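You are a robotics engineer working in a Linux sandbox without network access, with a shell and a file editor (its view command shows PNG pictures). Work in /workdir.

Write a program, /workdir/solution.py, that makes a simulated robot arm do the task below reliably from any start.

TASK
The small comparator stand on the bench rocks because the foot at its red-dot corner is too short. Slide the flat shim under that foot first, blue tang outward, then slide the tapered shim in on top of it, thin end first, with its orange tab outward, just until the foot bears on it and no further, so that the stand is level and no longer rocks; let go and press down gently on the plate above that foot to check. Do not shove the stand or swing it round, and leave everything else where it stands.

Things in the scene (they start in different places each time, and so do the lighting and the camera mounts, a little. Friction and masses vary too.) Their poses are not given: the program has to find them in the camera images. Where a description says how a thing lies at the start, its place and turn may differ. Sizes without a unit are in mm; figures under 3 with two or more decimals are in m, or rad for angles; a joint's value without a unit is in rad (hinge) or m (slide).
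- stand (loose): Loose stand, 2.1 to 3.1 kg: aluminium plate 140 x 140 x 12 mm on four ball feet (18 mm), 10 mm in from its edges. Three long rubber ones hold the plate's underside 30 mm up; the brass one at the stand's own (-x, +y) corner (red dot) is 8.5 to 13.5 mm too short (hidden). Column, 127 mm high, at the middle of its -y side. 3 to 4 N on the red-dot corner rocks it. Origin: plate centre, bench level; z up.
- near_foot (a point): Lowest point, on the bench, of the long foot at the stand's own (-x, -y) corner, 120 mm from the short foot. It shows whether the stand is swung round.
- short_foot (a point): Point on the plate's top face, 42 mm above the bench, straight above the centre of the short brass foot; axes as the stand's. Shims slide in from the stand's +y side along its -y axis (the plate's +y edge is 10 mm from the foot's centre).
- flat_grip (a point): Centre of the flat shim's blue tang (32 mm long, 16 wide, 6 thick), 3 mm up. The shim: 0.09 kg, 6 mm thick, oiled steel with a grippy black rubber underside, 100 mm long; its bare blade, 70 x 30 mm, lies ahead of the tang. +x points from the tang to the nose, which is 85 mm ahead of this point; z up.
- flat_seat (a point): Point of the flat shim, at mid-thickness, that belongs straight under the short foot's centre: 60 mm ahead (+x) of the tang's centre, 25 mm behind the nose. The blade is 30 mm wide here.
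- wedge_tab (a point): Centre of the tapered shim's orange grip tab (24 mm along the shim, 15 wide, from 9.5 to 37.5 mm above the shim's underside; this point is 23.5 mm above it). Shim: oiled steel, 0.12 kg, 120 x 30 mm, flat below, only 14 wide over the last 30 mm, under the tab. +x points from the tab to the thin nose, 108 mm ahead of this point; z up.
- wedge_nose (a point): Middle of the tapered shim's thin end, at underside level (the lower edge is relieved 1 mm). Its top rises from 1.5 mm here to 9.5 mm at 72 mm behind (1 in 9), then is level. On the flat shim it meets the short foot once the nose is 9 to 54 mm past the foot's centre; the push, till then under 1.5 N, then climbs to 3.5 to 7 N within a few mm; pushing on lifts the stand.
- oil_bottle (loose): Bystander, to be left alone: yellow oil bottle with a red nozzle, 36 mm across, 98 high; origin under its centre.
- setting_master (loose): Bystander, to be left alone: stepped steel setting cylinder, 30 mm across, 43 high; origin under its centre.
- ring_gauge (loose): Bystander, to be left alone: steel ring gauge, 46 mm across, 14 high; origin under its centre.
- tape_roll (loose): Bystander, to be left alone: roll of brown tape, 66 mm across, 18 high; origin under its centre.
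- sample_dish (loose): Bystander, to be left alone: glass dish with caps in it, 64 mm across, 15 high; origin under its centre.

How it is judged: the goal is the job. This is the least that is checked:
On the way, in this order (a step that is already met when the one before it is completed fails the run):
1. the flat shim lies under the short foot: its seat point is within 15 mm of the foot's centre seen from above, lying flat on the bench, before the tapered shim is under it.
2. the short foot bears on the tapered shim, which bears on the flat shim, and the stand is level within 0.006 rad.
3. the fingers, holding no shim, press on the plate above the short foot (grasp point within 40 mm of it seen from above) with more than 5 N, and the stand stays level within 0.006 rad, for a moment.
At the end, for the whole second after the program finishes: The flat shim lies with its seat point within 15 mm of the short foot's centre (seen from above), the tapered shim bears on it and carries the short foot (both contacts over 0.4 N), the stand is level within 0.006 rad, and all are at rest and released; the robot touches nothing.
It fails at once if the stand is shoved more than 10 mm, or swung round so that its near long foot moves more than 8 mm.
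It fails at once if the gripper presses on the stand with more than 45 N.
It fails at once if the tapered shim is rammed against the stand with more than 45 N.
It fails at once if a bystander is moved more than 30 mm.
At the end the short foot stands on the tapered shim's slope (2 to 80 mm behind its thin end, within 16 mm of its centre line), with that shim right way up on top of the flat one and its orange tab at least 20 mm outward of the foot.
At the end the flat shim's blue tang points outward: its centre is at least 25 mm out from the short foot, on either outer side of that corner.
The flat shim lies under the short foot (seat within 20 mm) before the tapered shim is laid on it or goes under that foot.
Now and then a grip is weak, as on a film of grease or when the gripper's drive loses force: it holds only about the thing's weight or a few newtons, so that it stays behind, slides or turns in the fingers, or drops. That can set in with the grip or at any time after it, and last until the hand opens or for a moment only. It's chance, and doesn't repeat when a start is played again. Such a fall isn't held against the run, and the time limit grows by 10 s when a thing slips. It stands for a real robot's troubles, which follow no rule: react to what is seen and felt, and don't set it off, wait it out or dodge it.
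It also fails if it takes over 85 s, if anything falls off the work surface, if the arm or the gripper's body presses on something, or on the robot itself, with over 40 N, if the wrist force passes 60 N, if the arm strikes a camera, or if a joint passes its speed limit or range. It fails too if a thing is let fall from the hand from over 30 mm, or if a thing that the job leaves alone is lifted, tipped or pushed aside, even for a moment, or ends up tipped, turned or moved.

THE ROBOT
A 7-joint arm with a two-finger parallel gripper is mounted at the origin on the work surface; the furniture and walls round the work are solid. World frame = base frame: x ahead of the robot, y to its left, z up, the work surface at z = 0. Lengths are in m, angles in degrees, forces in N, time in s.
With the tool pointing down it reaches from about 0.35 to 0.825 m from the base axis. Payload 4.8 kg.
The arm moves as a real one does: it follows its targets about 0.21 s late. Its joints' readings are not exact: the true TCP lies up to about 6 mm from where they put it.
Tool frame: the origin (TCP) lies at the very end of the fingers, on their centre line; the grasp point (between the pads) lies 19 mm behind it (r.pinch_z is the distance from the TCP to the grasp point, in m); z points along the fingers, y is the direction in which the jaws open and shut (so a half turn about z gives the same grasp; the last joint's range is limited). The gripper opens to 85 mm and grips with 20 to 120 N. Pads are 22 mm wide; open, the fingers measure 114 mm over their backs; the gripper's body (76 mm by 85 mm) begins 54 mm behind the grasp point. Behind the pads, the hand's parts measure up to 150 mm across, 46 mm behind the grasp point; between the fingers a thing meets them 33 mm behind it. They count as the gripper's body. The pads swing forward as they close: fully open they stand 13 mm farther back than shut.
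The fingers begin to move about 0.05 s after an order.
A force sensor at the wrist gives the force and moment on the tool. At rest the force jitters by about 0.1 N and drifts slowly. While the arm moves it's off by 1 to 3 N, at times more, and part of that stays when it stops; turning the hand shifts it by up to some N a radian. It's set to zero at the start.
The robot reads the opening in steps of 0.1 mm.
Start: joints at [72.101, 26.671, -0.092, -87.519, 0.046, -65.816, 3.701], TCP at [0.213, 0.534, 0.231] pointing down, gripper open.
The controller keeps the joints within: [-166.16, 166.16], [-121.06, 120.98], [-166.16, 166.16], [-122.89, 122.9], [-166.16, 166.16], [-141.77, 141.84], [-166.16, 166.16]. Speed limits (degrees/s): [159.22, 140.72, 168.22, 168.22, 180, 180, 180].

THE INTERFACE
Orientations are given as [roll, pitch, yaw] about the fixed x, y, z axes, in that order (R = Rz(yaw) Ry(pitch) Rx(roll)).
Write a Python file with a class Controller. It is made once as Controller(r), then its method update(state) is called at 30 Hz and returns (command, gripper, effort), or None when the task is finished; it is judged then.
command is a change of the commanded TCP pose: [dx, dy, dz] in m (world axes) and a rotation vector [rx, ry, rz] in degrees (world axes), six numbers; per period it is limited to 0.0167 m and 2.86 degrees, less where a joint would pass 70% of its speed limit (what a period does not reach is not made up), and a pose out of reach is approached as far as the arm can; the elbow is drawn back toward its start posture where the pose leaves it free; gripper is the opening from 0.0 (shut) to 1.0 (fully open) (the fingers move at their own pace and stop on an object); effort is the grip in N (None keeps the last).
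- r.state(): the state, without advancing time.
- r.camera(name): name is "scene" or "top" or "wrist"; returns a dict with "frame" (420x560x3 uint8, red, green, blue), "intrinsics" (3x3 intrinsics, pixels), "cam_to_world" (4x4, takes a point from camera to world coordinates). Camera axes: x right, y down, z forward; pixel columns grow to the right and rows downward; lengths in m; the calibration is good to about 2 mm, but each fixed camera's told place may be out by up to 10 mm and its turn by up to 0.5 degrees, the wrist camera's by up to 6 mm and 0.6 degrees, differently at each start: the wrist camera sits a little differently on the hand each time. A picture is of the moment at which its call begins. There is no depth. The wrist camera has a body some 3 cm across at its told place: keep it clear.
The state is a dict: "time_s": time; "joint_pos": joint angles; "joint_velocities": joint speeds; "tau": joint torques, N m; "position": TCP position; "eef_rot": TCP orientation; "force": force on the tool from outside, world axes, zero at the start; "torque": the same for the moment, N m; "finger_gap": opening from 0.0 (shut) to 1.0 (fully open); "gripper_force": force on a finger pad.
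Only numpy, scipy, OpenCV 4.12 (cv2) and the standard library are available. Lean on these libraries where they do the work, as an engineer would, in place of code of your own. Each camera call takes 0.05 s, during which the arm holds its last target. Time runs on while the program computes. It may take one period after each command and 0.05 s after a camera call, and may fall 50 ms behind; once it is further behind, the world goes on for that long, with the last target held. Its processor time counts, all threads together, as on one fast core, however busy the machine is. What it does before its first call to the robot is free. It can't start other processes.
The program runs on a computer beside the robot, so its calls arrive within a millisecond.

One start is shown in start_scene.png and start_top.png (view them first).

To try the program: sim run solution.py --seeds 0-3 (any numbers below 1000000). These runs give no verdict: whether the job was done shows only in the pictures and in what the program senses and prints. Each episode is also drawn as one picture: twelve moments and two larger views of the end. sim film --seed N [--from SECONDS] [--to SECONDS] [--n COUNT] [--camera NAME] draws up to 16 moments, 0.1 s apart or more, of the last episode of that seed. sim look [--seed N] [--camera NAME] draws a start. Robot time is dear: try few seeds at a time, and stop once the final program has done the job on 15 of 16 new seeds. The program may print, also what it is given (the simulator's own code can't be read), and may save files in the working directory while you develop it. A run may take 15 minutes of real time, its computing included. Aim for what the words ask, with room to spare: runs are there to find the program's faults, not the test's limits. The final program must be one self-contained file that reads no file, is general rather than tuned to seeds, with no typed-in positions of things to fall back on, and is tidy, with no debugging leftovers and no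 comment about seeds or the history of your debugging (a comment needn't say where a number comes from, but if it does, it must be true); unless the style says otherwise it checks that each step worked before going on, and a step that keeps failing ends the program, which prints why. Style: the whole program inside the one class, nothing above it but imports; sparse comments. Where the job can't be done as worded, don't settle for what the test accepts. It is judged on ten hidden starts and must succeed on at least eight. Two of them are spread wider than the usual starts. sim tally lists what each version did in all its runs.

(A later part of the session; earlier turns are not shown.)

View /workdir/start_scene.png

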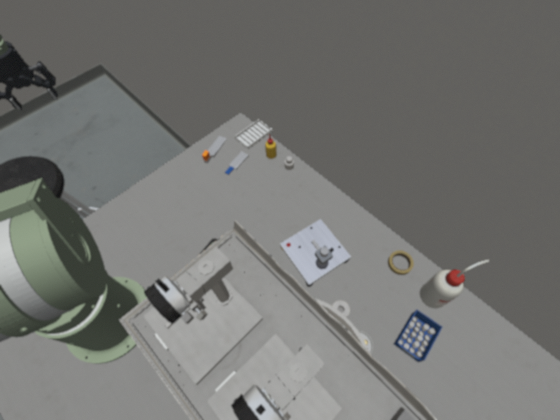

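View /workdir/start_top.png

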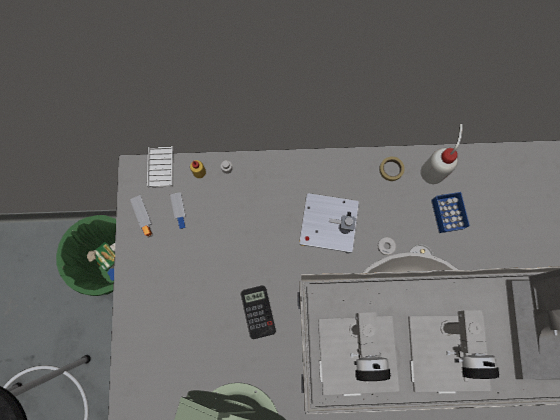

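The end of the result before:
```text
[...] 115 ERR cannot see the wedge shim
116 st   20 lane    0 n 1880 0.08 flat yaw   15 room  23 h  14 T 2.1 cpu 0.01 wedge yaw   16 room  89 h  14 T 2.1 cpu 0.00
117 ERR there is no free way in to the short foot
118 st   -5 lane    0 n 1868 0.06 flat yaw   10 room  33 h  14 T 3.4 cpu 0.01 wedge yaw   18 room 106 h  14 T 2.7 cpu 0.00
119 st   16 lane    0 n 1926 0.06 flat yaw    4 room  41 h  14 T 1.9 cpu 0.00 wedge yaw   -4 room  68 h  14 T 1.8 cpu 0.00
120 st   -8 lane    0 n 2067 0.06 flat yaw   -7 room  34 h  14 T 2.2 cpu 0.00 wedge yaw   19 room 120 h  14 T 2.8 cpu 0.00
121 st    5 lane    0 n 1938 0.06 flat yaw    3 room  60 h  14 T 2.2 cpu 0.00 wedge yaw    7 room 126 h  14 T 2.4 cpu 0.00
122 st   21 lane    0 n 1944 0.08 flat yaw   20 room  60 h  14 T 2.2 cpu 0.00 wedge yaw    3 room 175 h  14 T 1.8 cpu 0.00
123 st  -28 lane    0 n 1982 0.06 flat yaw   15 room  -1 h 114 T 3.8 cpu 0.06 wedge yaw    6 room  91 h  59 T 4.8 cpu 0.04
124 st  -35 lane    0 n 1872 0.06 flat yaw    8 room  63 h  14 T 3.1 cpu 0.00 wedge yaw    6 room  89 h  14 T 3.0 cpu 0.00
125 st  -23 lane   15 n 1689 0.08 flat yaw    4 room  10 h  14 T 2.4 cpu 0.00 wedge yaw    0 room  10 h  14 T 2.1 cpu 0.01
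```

View /workdir/m.png

```bash
cd /workdir; cat > devtail.py <<'E'

import pickle, os, time
_Base=Controller
class Controller(_Base):
    def __init__(s,r):
        s.log=[]; s.pics=[]; s.msgs=[]; s.phase=''
        super().__init__(r)
        s.id='%08x'%(int(np.abs(r.camera('top')['cam_to_world']).sum()*1e7)); print('id',s.id)
    def look(s,n):
        v=super().look(n); s.pics.append((s.state['time_s'],n,{k:v[k] for k in ('rgb','K','T')},{k:p.copy() for k,p in s.pose.items()},s.measured())); return v
    def calibrate(s,x):
        super().calibrate(x); print('fix',(s.camera_fix[:3,3]*1e3).round(1),Rotation.from_matrix(s.camera_fix[:3,:3]).as_rotvec(degrees=True).round(2),[a[1] for a in x],'stand',s.pose['stand'].round(4))
    def has_slipped(s,n):
        x=super().has_slipped(n); s.msgs.append((round(s.state['time_s'],1),n,((s.seen_in_hand-s.in_hand)*1e3).round(0),round(s.state['gripper_force']))); return x
    def update(s,st):
        g=s.job; names=[]
        while g is not None and hasattr(g,'gi_code'): names.append(g.gi_code.co_name); g=g.gi_yieldfrom
        ph='/'.join(names[1:3])
        s.log.append((ph,s.cmd.copy(),st))
        o=super().update(st)
        if o is None or len(s.log)%450==0: pickle.dump(dict(log=s.log,pics=s.pics,msgs=s.msgs,pose=s.pose,bench=s.bench_z),open(f'd/{s.id}.pkl','wb'))
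        return o
E
cat > dev.sh <<'E'
cat solution.py devtail.py > dev.py; sim run dev.py --seeds $1
E
sh dev.sh 0
```

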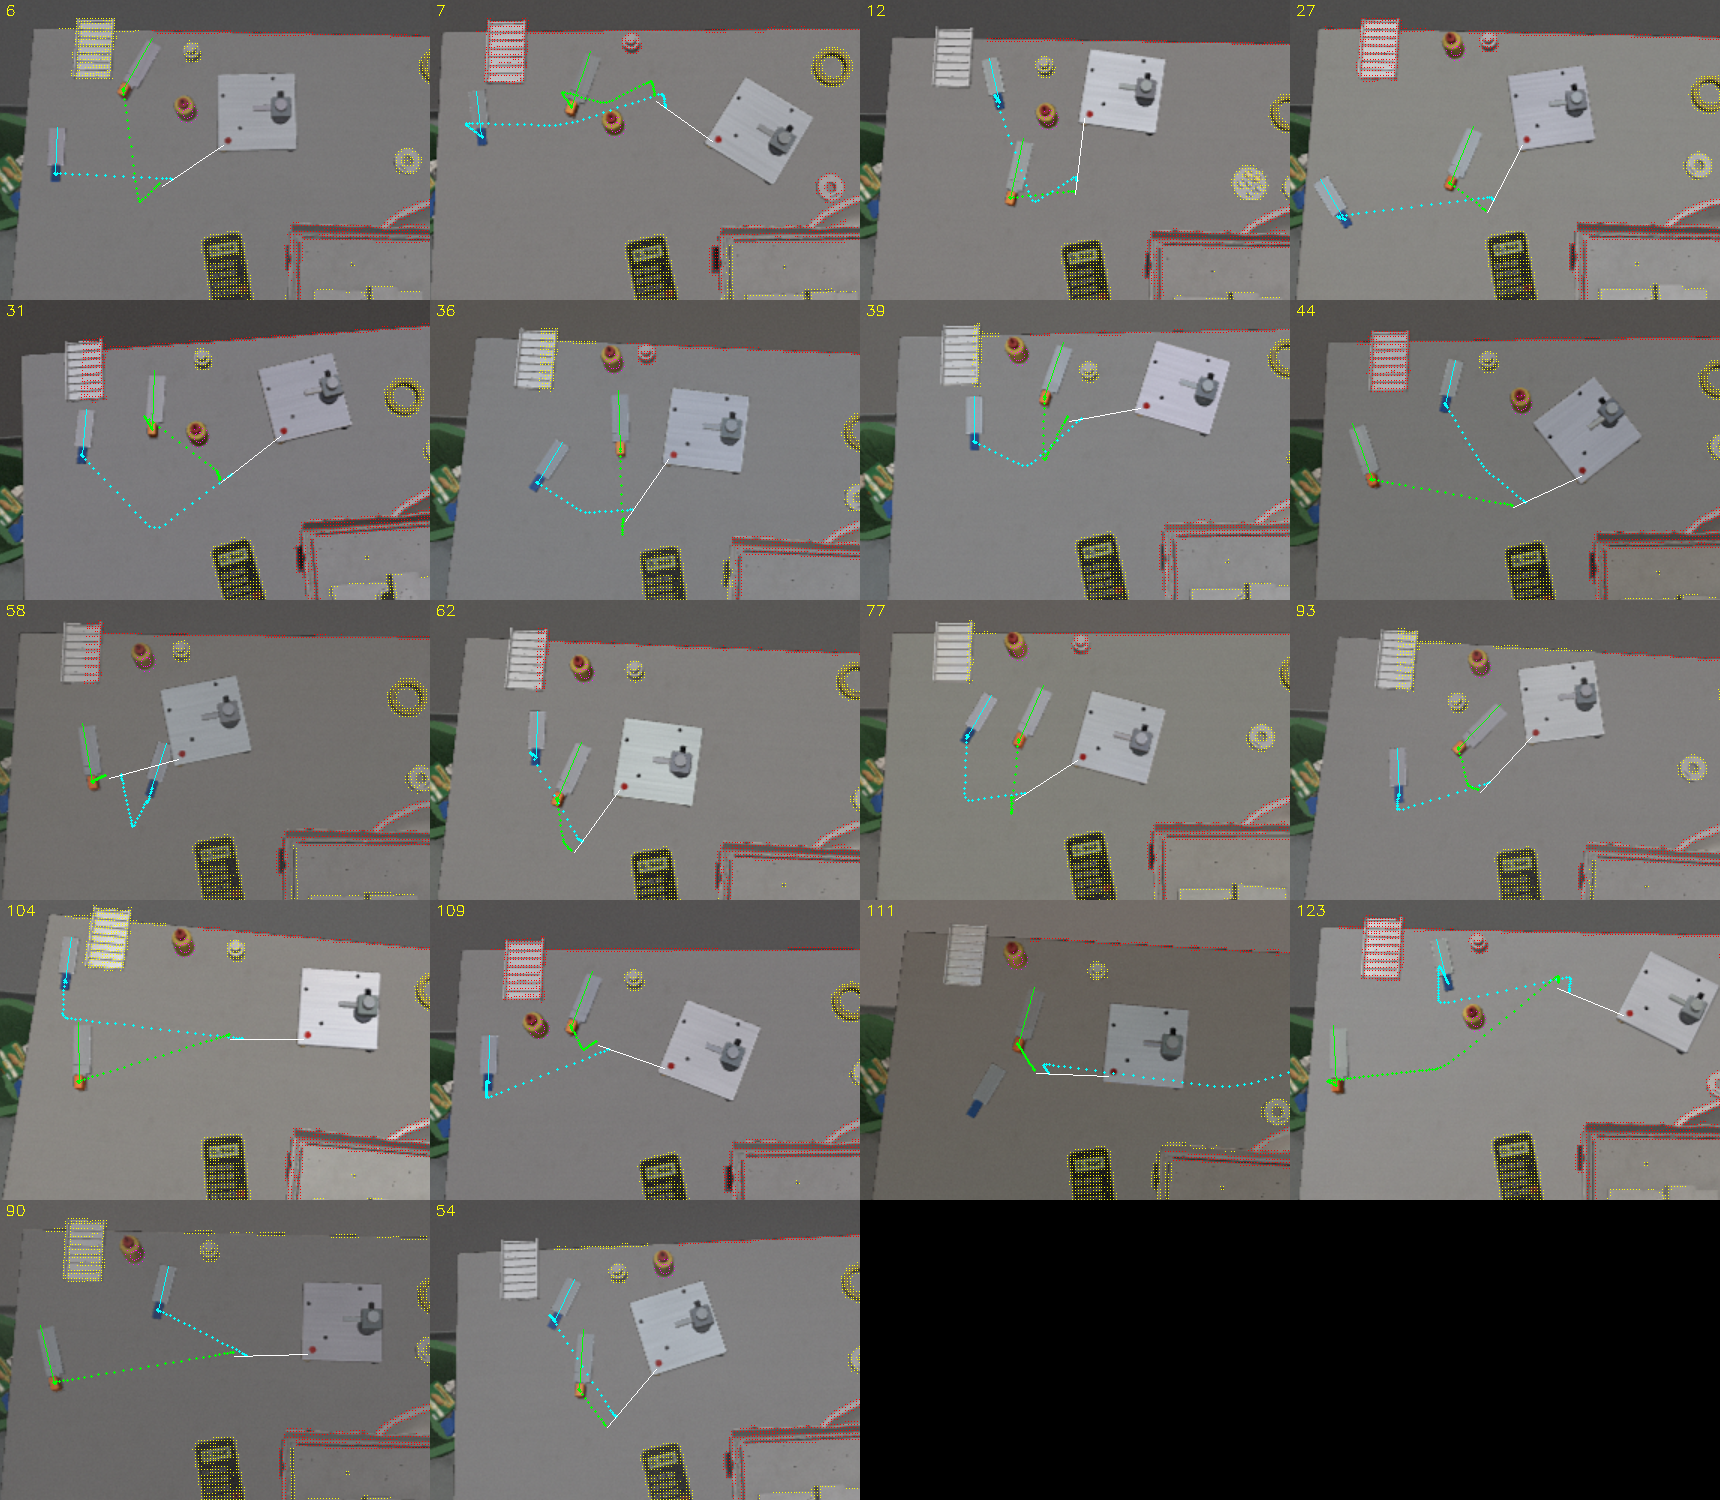

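```text
seed 0: ran (43.25 s)
  peaks (forces smoothed over 0.04 s; joint_speed as a share of its limit): {'wrist_N': 59.75, 'joint_speed': 0.4}
  printed:
    id 03a2822f
    fix [-0.6 -4.3  3.7] [0.07 0.03 0.01] [[0, 1, 2], [0, 1, 2, 3]] stand [ 0.5267 -0.1797  0.     -0.5279  0.    ]
      5.7 s  way in: 0 degrees off the stand's +y side
     14.5 s  flat: slipped while carried
     21.7 s  flat: slipped while carried
     30.2 s  flat: slipped while carried
     39.4 s  flat: slipped while carried
     41.9 s  flat: foot 109.0 mm ahead of the grip, -1.3 mm off the centre line
    Stopped: could not get the flat shim under the foot
seed 0 drawn, picture: /workdir/pics/film_5_0.png
1 run
```

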